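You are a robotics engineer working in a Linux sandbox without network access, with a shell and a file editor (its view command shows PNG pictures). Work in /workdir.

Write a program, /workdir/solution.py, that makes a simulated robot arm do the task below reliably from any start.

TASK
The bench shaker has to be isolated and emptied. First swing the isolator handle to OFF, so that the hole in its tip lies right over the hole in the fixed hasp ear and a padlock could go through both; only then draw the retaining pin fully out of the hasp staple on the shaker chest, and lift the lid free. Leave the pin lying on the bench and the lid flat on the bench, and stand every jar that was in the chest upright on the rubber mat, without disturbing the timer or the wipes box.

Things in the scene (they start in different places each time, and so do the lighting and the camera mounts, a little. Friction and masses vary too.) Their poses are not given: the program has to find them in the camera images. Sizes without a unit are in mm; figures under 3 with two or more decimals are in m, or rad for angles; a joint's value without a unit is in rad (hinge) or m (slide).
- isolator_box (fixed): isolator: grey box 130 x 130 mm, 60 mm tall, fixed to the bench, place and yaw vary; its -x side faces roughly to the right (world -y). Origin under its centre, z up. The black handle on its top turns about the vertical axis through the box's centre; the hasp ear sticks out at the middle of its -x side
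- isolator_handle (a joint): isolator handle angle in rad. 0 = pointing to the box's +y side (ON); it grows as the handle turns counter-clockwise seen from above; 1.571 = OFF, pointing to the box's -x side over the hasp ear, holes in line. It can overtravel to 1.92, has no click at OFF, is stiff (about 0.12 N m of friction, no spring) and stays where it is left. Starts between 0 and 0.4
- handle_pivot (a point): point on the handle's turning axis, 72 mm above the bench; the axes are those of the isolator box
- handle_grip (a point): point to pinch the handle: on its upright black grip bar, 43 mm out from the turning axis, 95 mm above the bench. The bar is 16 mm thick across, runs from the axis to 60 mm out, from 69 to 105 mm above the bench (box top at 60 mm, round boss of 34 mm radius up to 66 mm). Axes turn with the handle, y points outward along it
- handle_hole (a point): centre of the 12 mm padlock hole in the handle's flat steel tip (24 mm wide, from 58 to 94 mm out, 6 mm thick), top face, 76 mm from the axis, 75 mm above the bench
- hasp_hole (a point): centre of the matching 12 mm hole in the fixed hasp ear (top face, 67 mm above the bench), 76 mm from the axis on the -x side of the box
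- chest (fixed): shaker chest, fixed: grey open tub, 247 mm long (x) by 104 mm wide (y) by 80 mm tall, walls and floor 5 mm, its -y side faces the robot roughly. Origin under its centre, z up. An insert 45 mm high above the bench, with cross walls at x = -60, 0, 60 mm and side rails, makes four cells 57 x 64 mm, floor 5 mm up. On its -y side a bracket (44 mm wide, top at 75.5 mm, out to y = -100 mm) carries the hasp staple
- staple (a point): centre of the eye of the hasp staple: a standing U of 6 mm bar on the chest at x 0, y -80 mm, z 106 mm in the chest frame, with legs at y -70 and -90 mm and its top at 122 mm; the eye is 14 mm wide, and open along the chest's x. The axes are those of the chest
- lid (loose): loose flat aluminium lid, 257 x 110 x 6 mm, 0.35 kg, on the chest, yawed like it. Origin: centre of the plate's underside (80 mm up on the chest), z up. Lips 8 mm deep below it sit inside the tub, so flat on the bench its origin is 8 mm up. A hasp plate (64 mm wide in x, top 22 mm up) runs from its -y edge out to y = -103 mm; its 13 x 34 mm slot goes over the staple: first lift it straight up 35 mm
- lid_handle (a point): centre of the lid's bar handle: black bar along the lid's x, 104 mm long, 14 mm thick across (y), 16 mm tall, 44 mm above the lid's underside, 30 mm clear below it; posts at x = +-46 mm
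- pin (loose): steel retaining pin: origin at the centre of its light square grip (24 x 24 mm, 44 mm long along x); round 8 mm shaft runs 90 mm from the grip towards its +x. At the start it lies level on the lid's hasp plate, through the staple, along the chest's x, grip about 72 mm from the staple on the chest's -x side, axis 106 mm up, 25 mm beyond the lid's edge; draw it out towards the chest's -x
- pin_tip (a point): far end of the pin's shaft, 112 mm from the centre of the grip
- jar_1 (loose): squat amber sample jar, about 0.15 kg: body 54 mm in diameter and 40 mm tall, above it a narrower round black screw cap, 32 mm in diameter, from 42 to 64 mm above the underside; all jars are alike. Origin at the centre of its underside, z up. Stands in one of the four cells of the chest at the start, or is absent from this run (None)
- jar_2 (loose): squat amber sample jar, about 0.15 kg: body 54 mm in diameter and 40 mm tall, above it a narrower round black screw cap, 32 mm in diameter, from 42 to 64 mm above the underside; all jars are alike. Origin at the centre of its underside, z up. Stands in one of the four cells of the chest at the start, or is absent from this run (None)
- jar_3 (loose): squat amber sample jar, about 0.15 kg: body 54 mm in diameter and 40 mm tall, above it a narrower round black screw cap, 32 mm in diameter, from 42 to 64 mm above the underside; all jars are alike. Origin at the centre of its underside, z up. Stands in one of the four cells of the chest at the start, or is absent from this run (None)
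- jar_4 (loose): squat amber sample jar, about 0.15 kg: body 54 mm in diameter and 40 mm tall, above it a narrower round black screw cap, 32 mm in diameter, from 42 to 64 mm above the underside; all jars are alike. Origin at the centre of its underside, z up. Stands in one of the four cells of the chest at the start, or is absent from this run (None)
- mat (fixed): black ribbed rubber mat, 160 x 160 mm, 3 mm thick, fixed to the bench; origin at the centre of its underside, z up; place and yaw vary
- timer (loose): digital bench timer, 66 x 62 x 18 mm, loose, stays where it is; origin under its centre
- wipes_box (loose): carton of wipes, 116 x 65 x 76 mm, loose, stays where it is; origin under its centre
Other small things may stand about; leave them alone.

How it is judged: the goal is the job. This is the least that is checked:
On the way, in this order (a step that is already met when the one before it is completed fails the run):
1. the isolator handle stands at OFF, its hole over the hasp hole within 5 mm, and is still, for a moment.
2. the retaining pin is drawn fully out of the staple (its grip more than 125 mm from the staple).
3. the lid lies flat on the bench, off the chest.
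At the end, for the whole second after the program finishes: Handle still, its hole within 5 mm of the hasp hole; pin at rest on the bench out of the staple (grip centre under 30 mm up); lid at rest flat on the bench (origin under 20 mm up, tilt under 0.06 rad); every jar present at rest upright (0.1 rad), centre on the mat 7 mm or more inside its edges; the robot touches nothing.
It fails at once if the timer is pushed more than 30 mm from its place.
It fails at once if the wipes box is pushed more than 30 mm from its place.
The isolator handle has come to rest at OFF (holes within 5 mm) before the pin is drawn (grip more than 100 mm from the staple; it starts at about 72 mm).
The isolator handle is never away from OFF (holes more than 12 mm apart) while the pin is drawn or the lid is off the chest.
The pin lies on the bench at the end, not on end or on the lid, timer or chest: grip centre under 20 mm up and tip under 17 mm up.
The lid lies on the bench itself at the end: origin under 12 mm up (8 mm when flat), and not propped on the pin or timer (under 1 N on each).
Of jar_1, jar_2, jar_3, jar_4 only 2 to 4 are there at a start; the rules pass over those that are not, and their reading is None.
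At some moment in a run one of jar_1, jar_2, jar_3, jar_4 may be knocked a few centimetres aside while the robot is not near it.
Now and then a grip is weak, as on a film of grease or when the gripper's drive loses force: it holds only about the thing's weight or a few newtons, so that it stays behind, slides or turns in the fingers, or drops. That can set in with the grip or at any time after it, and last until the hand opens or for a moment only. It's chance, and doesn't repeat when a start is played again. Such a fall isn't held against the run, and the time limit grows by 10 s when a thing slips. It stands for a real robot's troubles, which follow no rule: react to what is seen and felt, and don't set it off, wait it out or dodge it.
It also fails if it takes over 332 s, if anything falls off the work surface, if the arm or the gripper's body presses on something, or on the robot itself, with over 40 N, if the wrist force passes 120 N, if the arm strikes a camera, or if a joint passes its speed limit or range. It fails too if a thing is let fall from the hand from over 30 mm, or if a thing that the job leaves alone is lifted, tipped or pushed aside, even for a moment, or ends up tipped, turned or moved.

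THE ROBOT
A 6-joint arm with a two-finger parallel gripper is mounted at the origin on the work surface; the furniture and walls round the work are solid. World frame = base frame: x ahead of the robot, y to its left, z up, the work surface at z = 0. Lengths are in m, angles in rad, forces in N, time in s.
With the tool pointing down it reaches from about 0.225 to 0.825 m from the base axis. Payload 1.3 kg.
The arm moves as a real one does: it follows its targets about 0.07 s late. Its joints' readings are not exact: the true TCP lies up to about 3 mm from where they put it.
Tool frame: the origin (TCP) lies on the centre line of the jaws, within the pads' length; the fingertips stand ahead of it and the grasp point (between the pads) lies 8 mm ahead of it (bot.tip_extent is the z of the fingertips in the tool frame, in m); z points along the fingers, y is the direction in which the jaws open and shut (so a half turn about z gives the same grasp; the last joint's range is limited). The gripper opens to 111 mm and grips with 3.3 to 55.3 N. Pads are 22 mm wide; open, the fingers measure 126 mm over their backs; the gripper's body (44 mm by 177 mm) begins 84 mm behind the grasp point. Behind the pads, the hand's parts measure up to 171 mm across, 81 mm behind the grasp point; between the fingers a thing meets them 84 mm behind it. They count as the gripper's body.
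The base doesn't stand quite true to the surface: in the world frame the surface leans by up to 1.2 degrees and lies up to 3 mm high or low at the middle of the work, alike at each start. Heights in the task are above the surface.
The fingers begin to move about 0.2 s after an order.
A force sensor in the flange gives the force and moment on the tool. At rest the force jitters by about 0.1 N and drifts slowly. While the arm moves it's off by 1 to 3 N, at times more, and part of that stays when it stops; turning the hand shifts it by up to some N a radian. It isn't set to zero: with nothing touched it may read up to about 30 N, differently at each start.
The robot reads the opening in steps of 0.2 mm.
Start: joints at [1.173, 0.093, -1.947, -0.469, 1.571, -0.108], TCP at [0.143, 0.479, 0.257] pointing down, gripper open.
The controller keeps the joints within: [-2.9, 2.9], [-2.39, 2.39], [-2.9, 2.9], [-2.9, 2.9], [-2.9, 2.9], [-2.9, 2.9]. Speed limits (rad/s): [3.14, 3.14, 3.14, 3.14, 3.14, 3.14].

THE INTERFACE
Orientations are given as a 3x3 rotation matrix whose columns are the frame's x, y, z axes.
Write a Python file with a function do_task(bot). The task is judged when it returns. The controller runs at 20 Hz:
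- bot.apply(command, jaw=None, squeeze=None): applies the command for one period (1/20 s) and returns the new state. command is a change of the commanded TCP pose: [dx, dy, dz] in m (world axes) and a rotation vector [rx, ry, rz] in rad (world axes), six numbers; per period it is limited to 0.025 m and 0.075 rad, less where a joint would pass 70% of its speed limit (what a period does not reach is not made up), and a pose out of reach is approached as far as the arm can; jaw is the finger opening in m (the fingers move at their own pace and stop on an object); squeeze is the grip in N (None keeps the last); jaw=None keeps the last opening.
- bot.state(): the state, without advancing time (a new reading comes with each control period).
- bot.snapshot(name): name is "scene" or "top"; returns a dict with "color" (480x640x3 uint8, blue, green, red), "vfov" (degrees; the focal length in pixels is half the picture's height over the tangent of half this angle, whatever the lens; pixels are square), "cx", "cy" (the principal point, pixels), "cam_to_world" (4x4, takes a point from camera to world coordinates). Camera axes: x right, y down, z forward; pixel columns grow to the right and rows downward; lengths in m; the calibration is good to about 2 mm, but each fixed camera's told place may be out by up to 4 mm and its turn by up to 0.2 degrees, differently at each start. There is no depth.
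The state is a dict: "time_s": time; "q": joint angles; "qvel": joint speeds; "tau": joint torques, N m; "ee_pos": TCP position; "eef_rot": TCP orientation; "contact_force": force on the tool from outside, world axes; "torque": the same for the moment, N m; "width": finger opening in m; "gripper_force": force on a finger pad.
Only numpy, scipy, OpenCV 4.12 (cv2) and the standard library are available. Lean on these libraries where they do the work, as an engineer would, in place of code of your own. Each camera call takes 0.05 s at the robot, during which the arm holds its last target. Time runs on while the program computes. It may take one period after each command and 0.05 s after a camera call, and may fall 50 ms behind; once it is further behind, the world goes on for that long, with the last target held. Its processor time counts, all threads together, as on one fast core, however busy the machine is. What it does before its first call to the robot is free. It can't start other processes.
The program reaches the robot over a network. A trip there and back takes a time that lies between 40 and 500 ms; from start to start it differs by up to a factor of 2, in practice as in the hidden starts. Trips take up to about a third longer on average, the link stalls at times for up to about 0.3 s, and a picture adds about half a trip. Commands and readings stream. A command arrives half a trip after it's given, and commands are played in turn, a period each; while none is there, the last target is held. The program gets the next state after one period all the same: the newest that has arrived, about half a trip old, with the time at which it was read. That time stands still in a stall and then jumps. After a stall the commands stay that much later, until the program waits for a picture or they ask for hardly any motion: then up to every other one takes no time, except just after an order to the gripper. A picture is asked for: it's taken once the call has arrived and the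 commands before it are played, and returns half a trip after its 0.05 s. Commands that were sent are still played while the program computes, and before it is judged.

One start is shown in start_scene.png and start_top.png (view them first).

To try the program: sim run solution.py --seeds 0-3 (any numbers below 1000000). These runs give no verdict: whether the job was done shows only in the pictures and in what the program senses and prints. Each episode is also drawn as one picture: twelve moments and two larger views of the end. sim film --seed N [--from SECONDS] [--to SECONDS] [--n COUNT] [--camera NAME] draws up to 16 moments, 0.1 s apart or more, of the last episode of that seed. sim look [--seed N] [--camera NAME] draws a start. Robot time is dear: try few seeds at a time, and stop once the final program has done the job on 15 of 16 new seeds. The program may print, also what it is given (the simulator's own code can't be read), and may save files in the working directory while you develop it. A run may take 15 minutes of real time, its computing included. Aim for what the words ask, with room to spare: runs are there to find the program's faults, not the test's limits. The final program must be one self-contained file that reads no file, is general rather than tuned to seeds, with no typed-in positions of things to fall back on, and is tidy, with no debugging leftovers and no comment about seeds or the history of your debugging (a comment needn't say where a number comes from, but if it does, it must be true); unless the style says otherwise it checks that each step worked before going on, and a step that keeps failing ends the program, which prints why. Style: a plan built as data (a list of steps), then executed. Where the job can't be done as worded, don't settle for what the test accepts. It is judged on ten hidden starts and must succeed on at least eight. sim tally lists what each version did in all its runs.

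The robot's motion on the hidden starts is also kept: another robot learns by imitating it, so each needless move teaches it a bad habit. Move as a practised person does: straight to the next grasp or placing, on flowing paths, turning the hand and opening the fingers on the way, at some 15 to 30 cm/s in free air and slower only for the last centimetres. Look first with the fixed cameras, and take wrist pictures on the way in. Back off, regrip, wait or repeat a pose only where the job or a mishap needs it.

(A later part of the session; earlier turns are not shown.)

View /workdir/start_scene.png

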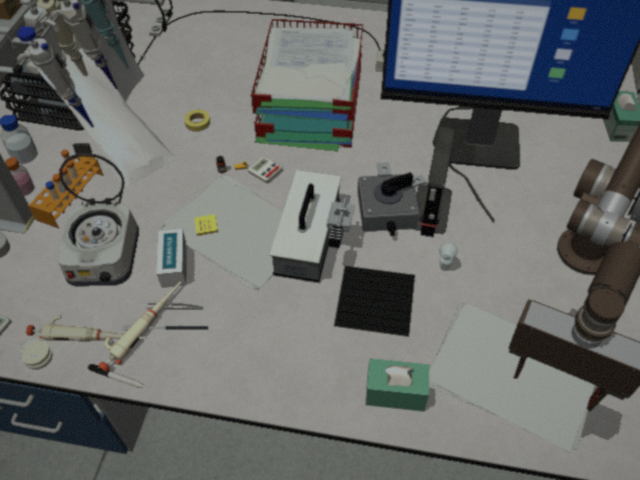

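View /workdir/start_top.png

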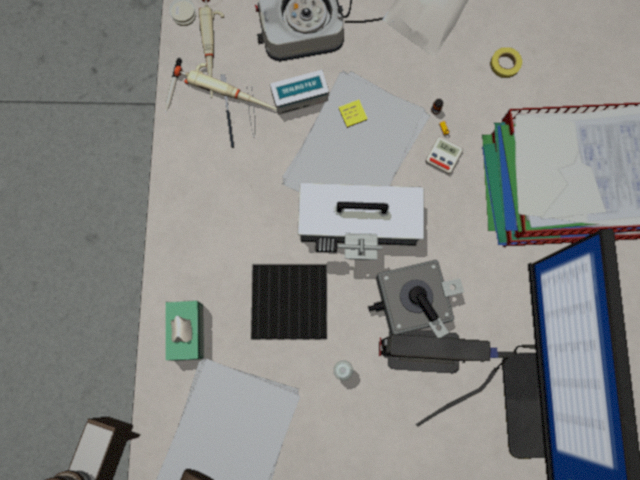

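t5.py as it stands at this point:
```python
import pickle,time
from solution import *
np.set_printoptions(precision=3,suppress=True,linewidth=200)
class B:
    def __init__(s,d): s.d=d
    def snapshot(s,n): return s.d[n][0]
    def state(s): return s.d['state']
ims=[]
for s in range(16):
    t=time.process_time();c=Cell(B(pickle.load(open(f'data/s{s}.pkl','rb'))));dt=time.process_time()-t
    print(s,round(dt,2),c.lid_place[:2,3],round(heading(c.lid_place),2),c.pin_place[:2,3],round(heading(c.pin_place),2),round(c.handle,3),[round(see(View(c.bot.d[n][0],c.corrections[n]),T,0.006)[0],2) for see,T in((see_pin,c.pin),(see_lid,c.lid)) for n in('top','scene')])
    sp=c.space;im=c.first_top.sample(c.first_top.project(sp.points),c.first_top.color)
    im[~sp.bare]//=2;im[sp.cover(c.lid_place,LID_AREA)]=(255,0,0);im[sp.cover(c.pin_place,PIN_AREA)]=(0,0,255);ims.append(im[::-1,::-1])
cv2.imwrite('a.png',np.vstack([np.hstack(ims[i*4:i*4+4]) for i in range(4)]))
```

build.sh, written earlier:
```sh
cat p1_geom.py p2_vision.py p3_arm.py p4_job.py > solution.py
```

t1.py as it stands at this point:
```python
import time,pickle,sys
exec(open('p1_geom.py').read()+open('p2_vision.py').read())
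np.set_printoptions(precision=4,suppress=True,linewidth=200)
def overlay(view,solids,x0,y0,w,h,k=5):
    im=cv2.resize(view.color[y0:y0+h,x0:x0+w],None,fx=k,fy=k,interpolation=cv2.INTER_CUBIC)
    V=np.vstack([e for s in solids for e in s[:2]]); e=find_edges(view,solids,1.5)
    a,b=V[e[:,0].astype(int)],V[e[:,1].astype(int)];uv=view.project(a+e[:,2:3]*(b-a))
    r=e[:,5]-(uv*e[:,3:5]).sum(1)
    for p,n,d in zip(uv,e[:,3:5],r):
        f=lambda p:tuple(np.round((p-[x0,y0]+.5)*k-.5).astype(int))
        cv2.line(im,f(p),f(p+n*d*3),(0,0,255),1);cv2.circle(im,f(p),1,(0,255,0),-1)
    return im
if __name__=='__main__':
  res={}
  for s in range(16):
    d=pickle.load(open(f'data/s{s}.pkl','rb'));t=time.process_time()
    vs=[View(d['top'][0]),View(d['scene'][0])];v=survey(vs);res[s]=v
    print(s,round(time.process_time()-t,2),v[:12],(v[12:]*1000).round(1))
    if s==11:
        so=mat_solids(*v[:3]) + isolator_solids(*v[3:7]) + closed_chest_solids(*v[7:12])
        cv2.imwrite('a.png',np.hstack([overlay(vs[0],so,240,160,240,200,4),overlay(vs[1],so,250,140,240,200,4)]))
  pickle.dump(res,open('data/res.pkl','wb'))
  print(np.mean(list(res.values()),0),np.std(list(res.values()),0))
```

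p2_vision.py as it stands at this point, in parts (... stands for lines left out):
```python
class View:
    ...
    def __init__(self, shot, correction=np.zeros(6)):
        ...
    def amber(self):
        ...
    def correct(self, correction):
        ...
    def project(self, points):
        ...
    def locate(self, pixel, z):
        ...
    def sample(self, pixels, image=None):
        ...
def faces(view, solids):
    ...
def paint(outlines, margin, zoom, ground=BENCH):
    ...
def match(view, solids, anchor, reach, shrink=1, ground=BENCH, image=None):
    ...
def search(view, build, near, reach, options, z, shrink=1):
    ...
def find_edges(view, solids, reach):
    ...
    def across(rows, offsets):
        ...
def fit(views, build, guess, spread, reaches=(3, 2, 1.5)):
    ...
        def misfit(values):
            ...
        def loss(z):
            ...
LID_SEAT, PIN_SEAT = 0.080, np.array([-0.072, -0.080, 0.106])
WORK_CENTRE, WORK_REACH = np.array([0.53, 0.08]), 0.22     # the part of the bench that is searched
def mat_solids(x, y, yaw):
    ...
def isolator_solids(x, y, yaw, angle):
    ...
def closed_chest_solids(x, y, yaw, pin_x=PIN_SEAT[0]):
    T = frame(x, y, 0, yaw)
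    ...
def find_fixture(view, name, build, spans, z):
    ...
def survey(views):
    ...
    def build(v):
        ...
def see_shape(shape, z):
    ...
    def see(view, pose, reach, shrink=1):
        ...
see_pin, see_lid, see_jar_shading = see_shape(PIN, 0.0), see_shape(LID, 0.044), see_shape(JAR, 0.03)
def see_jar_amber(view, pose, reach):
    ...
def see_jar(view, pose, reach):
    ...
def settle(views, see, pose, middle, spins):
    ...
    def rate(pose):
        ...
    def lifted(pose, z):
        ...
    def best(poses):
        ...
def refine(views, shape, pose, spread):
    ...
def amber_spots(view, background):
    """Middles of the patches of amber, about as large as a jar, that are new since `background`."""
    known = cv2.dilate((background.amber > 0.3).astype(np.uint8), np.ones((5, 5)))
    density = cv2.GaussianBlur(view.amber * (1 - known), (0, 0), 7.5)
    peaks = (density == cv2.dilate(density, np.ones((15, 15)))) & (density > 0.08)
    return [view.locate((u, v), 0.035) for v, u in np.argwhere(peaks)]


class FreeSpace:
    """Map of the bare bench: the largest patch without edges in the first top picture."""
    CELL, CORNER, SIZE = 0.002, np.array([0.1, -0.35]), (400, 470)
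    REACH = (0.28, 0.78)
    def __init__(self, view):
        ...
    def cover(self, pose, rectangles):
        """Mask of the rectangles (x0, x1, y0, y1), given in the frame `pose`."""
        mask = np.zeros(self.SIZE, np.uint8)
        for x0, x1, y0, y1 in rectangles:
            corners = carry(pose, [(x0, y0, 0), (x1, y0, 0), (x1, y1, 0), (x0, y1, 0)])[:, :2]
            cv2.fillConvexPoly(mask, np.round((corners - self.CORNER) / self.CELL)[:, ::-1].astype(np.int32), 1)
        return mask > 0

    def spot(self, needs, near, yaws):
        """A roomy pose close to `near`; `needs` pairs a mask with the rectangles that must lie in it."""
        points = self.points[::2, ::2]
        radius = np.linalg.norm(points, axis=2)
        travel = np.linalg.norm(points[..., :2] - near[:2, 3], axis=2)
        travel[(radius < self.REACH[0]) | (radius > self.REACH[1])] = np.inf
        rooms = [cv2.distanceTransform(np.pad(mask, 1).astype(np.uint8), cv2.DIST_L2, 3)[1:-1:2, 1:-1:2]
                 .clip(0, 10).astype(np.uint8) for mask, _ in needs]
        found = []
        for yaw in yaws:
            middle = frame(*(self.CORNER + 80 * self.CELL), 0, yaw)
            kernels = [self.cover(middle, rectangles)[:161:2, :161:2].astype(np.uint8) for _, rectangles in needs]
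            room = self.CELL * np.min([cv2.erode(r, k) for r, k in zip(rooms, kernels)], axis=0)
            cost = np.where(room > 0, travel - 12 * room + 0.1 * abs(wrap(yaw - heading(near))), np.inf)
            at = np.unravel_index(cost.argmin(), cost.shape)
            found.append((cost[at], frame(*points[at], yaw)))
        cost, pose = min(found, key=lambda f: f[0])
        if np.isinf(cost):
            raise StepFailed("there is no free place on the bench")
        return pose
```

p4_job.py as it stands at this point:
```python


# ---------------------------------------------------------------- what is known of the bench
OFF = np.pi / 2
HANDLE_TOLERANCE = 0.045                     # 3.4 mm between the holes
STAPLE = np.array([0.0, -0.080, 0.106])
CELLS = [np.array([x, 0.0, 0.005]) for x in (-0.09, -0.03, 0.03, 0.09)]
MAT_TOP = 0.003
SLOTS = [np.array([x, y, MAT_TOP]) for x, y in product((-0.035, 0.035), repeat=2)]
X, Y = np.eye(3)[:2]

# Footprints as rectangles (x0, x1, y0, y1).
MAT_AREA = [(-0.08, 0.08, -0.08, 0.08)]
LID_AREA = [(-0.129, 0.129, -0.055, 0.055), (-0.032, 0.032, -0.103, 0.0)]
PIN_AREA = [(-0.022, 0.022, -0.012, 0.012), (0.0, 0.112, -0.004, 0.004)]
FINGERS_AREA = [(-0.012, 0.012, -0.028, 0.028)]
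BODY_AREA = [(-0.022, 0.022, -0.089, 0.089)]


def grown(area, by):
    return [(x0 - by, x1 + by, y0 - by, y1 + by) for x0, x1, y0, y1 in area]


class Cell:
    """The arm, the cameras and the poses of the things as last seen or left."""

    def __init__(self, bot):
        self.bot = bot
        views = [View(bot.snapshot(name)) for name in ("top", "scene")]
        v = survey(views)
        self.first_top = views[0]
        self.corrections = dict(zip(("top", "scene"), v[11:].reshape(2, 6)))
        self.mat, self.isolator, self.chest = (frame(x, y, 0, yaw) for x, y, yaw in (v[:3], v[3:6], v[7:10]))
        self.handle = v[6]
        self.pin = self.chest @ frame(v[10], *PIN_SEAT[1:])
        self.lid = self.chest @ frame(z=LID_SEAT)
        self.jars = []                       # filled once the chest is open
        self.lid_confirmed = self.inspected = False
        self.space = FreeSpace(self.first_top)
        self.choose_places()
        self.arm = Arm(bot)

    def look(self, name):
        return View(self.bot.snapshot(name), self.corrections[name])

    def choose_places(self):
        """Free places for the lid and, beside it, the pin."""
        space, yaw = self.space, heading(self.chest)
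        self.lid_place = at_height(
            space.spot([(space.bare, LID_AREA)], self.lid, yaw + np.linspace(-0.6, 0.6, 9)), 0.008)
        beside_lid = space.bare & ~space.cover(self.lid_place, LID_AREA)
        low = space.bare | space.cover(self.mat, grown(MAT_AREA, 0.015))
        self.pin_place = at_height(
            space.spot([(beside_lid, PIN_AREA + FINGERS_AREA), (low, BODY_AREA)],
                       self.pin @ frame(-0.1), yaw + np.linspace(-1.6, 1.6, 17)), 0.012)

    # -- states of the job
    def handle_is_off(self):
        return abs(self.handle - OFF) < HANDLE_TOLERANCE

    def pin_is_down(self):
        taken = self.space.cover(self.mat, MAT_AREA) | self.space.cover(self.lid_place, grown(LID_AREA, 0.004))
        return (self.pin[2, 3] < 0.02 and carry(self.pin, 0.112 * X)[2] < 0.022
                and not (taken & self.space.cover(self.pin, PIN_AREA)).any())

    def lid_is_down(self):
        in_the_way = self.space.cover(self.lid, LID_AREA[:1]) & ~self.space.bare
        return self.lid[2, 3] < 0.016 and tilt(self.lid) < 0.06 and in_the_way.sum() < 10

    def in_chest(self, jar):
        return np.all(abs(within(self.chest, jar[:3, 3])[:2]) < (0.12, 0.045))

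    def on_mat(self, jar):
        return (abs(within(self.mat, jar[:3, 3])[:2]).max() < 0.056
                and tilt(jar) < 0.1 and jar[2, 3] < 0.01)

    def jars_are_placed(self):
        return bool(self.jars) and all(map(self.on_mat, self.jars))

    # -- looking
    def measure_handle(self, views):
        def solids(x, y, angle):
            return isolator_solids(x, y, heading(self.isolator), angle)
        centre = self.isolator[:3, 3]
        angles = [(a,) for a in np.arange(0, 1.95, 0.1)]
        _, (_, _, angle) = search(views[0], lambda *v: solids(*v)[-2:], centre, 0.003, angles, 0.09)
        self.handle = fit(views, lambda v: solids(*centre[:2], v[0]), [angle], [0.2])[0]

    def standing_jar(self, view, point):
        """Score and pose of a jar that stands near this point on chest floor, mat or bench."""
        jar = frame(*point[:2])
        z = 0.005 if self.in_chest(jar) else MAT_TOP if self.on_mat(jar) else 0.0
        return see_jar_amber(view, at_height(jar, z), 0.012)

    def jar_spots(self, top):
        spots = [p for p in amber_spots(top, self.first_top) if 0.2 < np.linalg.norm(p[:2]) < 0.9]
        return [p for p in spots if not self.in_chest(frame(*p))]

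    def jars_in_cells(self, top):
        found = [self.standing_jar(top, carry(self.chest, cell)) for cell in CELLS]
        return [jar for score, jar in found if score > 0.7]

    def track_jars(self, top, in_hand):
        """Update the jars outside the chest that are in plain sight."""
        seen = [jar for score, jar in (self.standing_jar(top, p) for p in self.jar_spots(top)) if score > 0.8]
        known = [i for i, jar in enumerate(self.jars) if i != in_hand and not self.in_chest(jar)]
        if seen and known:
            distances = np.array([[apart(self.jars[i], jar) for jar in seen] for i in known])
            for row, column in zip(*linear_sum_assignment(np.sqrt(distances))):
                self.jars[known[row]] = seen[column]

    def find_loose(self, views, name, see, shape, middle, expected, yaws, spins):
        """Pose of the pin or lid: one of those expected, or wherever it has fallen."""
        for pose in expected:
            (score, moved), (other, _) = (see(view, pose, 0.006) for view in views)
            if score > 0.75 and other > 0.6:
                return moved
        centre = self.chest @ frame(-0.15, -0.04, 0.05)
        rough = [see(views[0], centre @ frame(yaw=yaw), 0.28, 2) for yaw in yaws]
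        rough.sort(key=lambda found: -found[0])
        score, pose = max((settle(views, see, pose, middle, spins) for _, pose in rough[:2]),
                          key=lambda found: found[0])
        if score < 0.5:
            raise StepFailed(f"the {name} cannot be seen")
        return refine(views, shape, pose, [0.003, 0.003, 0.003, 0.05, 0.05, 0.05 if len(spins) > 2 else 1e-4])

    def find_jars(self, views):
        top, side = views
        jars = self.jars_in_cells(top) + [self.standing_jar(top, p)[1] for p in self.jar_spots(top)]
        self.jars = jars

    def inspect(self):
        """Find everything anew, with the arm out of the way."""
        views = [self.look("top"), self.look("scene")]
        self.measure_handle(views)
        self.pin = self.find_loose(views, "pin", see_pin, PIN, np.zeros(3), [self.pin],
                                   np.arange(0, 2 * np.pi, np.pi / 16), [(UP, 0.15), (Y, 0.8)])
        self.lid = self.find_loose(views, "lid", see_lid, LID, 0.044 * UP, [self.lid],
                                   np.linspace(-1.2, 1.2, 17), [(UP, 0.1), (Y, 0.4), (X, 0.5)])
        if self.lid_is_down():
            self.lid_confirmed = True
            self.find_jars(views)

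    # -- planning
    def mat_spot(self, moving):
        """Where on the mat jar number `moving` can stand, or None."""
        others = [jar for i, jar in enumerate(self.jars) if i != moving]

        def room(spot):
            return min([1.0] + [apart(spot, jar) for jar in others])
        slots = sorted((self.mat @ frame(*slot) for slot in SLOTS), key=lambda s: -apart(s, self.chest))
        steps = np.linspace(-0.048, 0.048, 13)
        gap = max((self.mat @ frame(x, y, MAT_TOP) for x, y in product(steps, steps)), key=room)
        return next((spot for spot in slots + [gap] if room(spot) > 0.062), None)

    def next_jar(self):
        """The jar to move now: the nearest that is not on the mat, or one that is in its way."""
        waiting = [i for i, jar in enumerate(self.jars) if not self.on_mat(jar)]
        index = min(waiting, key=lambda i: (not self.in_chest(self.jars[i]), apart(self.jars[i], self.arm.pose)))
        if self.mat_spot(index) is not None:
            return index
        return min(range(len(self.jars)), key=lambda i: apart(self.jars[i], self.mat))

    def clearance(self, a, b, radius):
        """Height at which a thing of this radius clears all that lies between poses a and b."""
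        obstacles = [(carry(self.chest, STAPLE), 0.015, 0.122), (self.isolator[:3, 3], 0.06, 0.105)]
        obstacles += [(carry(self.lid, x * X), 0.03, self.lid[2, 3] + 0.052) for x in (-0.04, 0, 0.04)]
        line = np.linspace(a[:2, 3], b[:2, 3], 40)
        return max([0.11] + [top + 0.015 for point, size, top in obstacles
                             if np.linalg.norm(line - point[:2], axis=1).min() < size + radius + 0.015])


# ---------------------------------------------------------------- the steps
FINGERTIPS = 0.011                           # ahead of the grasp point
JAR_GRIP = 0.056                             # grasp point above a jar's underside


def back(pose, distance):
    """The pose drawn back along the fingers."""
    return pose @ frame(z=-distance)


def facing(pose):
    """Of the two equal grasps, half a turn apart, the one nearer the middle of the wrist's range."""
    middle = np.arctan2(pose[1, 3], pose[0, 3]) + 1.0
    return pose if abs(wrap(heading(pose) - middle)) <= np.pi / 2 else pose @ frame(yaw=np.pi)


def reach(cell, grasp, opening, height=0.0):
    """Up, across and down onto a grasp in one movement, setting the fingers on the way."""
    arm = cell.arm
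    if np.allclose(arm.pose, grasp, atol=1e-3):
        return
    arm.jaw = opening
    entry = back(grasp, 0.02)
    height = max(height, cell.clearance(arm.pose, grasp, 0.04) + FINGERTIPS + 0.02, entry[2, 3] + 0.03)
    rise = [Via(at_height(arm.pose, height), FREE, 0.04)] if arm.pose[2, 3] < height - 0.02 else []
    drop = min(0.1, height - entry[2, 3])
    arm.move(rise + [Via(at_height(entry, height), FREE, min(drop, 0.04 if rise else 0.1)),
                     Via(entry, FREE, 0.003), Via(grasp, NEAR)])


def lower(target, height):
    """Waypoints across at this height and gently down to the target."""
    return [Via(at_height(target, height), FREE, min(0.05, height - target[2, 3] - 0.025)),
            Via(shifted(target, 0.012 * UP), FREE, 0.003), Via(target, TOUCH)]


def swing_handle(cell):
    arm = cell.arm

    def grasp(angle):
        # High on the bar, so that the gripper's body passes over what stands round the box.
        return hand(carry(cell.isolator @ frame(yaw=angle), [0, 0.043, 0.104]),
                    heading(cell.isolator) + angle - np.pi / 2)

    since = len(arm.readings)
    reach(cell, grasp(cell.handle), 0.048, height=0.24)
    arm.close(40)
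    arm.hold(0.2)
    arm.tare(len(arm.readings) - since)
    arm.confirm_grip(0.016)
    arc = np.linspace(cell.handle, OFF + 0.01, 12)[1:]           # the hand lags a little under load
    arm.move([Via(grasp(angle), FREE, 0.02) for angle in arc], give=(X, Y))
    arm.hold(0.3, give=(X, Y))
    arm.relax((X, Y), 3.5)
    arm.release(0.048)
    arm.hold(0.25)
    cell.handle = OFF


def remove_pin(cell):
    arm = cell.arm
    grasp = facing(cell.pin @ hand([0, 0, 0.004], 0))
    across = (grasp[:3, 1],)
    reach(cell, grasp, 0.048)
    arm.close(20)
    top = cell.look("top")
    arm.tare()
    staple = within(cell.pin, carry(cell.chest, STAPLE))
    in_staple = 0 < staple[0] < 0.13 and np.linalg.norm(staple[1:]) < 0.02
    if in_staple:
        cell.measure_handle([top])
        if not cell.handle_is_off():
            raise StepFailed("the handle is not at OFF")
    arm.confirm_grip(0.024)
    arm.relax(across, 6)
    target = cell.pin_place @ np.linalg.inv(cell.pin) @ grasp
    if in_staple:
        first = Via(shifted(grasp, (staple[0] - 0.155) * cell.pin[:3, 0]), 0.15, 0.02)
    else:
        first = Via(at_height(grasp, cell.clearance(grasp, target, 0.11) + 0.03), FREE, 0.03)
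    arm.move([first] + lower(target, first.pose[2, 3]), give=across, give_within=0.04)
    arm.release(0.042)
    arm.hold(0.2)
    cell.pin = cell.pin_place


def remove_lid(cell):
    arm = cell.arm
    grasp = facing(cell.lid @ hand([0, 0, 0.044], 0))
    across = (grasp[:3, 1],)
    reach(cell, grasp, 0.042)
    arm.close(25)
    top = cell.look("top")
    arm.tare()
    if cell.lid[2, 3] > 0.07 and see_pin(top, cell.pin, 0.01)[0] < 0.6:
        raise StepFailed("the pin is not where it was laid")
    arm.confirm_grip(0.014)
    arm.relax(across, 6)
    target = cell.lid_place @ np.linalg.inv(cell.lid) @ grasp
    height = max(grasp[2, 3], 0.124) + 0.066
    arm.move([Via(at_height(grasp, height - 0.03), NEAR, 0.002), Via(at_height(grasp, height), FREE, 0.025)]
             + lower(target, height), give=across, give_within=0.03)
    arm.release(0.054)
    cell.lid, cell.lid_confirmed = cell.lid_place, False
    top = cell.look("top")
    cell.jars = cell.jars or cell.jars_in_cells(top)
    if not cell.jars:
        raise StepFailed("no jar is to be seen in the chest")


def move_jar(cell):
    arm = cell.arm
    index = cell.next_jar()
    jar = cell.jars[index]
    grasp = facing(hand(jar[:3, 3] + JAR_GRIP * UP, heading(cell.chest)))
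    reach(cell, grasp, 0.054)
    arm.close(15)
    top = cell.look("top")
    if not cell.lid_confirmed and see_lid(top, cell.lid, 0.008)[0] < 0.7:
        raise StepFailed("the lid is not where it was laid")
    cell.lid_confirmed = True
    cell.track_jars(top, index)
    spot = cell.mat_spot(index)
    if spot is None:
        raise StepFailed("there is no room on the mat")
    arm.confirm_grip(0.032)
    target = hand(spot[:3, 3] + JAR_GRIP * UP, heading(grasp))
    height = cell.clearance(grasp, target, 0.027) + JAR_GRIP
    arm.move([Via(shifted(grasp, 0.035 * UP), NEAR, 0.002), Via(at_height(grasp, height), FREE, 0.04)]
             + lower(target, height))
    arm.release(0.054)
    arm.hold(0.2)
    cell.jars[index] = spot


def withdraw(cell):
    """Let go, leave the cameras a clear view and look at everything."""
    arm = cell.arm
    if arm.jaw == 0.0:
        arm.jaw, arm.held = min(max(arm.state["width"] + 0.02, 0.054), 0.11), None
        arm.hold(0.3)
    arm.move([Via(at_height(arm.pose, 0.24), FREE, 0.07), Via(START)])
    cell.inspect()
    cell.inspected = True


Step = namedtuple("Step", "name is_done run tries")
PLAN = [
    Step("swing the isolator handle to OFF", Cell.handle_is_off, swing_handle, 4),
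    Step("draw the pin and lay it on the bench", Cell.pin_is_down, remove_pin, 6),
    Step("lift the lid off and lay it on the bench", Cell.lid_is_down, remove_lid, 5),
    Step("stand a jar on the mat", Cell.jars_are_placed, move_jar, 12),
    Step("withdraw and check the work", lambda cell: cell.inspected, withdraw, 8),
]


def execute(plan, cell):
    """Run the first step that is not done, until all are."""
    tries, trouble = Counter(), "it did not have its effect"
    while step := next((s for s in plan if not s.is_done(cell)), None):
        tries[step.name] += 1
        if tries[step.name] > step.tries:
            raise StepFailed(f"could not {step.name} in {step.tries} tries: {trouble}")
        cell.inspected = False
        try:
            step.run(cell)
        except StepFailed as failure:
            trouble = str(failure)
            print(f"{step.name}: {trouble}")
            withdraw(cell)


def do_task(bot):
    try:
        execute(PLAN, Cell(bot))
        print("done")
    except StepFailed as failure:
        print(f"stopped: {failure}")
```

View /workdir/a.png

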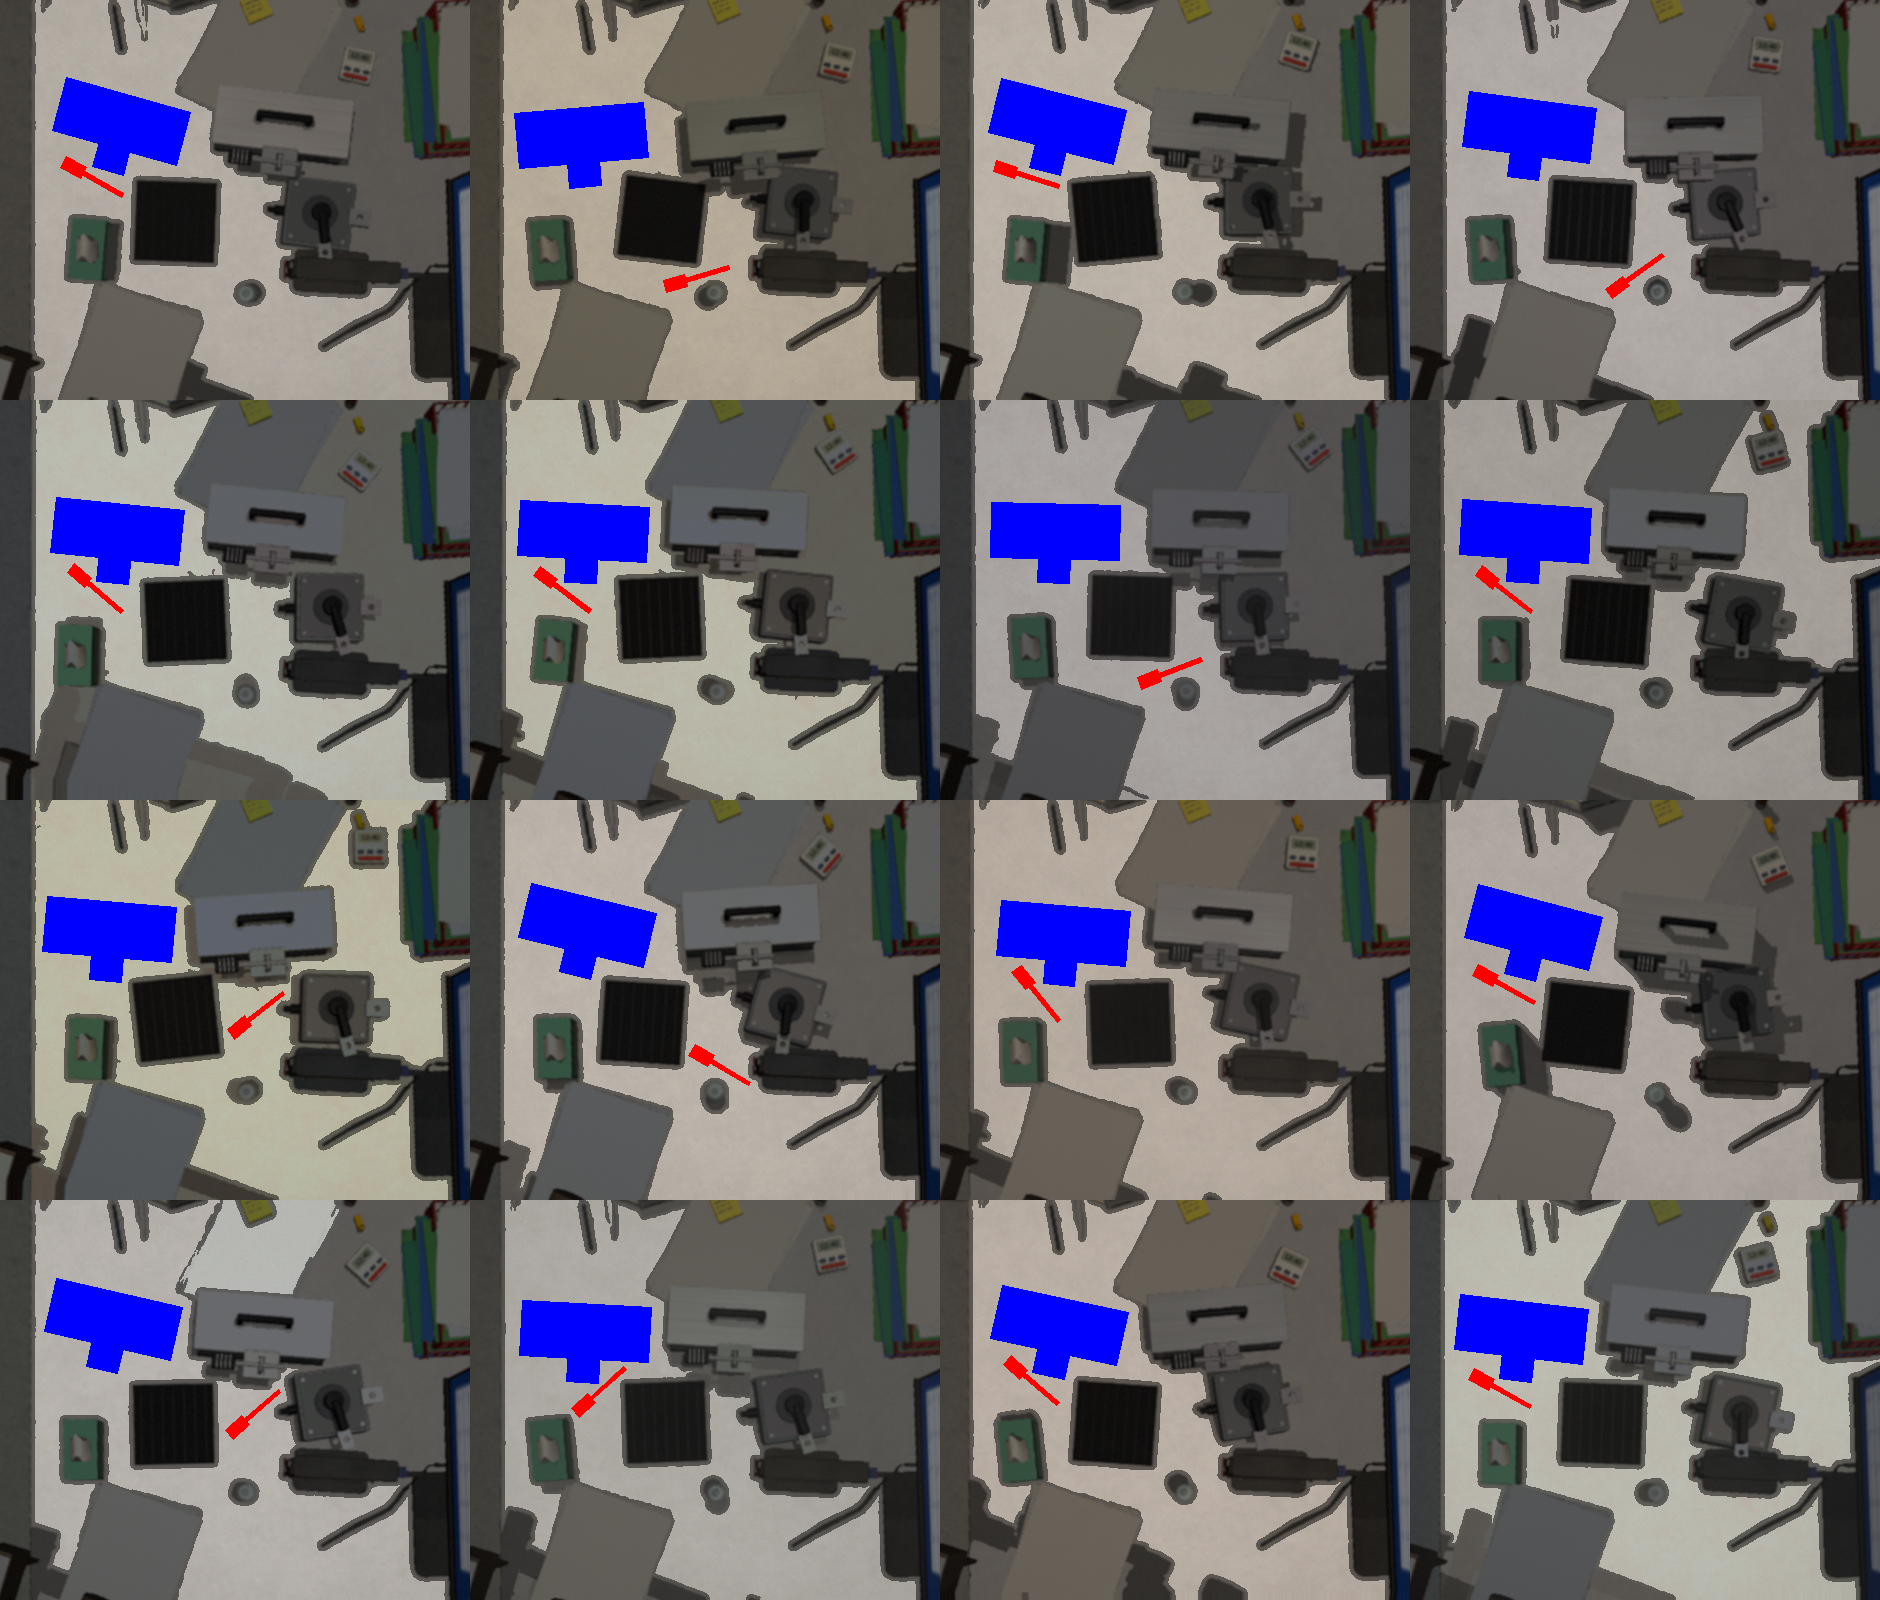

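```bash
cd /workdir; python3 - <<'E'
t=open('p2_vision.py').read()
t=t.replace("def spot(self, needs, near, yaws):","def spot(self, needs, near, yaws, margin):").replace(".clip(0, 10)",".clip(0, margin / self.CELL)").replace("REACH = (0.28, 0.78)","REACH = (0.28, 0.79)")
t=t.replace('''"""A roomy pose close to `near`; `needs` pairs a mask with the rectangles that must lie in it."""''','''"""A pose close to `near`, if possible with this margin round it.

        `needs` pairs each mask with the rectangles that must lie in it.
        """''')
open('p2_vision.py','w').write(t)
t=open('p4_job.py').read()
a=t.index("    def choose_places");b=t.index("    # -- states")
t=t[:a]+'''    def choose_places(self):
        """Free places for the pin, on from where it is drawn, and for the lid."""
        space, yaw = self.space, heading(self.chest)
        low = space.bare | space.cover(self.mat, grown(MAT_AREA, 0.015))
        self.pin_place = at_height(
            space.spot([(space.bare, PIN_AREA + FINGERS_AREA), (low, BODY_AREA)],
                       self.pin @ frame(-0.2), yaw + np.linspace(-0.3, 0.3, 7), 0.004), 0.012)
        beside_pin = space.bare & ~space.cover(self.pin_place, grown(PIN_AREA, 0.006))
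        self.lid_place = at_height(
            space.spot([(beside_pin, LID_AREA)], self.lid, yaw + np.linspace(-0.6, 0.6, 13), 0.014), 0.008)

'''+t[b:]
open('p4_job.py','w').write(t)
E
sh build.sh; OMP_NUM_THREADS=1 python3 t5.py
```

View /workdir/a.png

```text
0 0.46 [0.688 0.378] -1.59 [0.588 0.31 ] -1.69 0.225 [0.72, 0.76, 0.83, 0.79]
1 0.38 [0.656 0.378] -1.59 [0.564 0.306] -1.49 0.103 [0.73, 0.83, 0.78, 0.8]
2 0.37 [0.696 0.362] -1.97 [0.58  0.318] -1.67 0.234 [0.65, 0.78, 0.79, 0.82]
3 0.37 [0.692 0.35 ] -2.05 [0.56 0.33] -1.55 0.323 [0.67, 0.75, 0.81, 0.8]
4 0.37 [0.692 0.378] -1.67 [0.588 0.322] -1.67 0.307 [0.7, 0.74, 0.83, 0.76]
5 0.37 [0.7   0.362] -2.02 [0.576 0.338] -1.62 0.185 [0.66, 0.74, 0.81, 0.77]
6 0.37 [0.66  0.378] -1.6 [0.572 0.31 ] -1.6 0.116 [0.69, 0.78, 0.78, 0.77]
7 0.37 [0.7   0.366] -2.04 [0.576 0.338] -1.64 0.108 [0.68, 0.68, 0.81, 0.74]
8 0.38 [0.692 0.378] -1.6 [0.56 0.35] -1.5 0.291 [0.66, 0.77, 0.81, 0.8]
9 0.37 [0.66  0.374] -1.51 [0.58  0.294] -1.51 0.157 [0.67, 0.77, 0.76, 0.77]
10 0.37 [0.68  0.378] -1.66 [0.588 0.31 ] -1.66 0.343 [0.73, 0.78, 0.82, 0.77]
11 0.37 [0.692 0.362] -1.98 [0.576 0.318] -1.68 0.082 [0.7, 0.77, 0.75, 0.75]
12 0.37 [0.696 0.366] -2.05 [0.572 0.342] -1.65 0.179 [0.67, 0.79, 0.81, 0.76]
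13 0.37 [0.7   0.362] -2.03 [0.576 0.334] -1.63 0.187 [0.7, 0.78, 0.81, 0.81]
14 0.37 [0.692 0.354] -2.08 [0.552 0.342] -1.48 0.077 [0.7, 0.75, 0.81, 0.77]
15 0.38 [0.696 0.366] -1.98 [0.588 0.338] -1.68 0.186 [0.65, 0.74, 0.78, 0.76]
```

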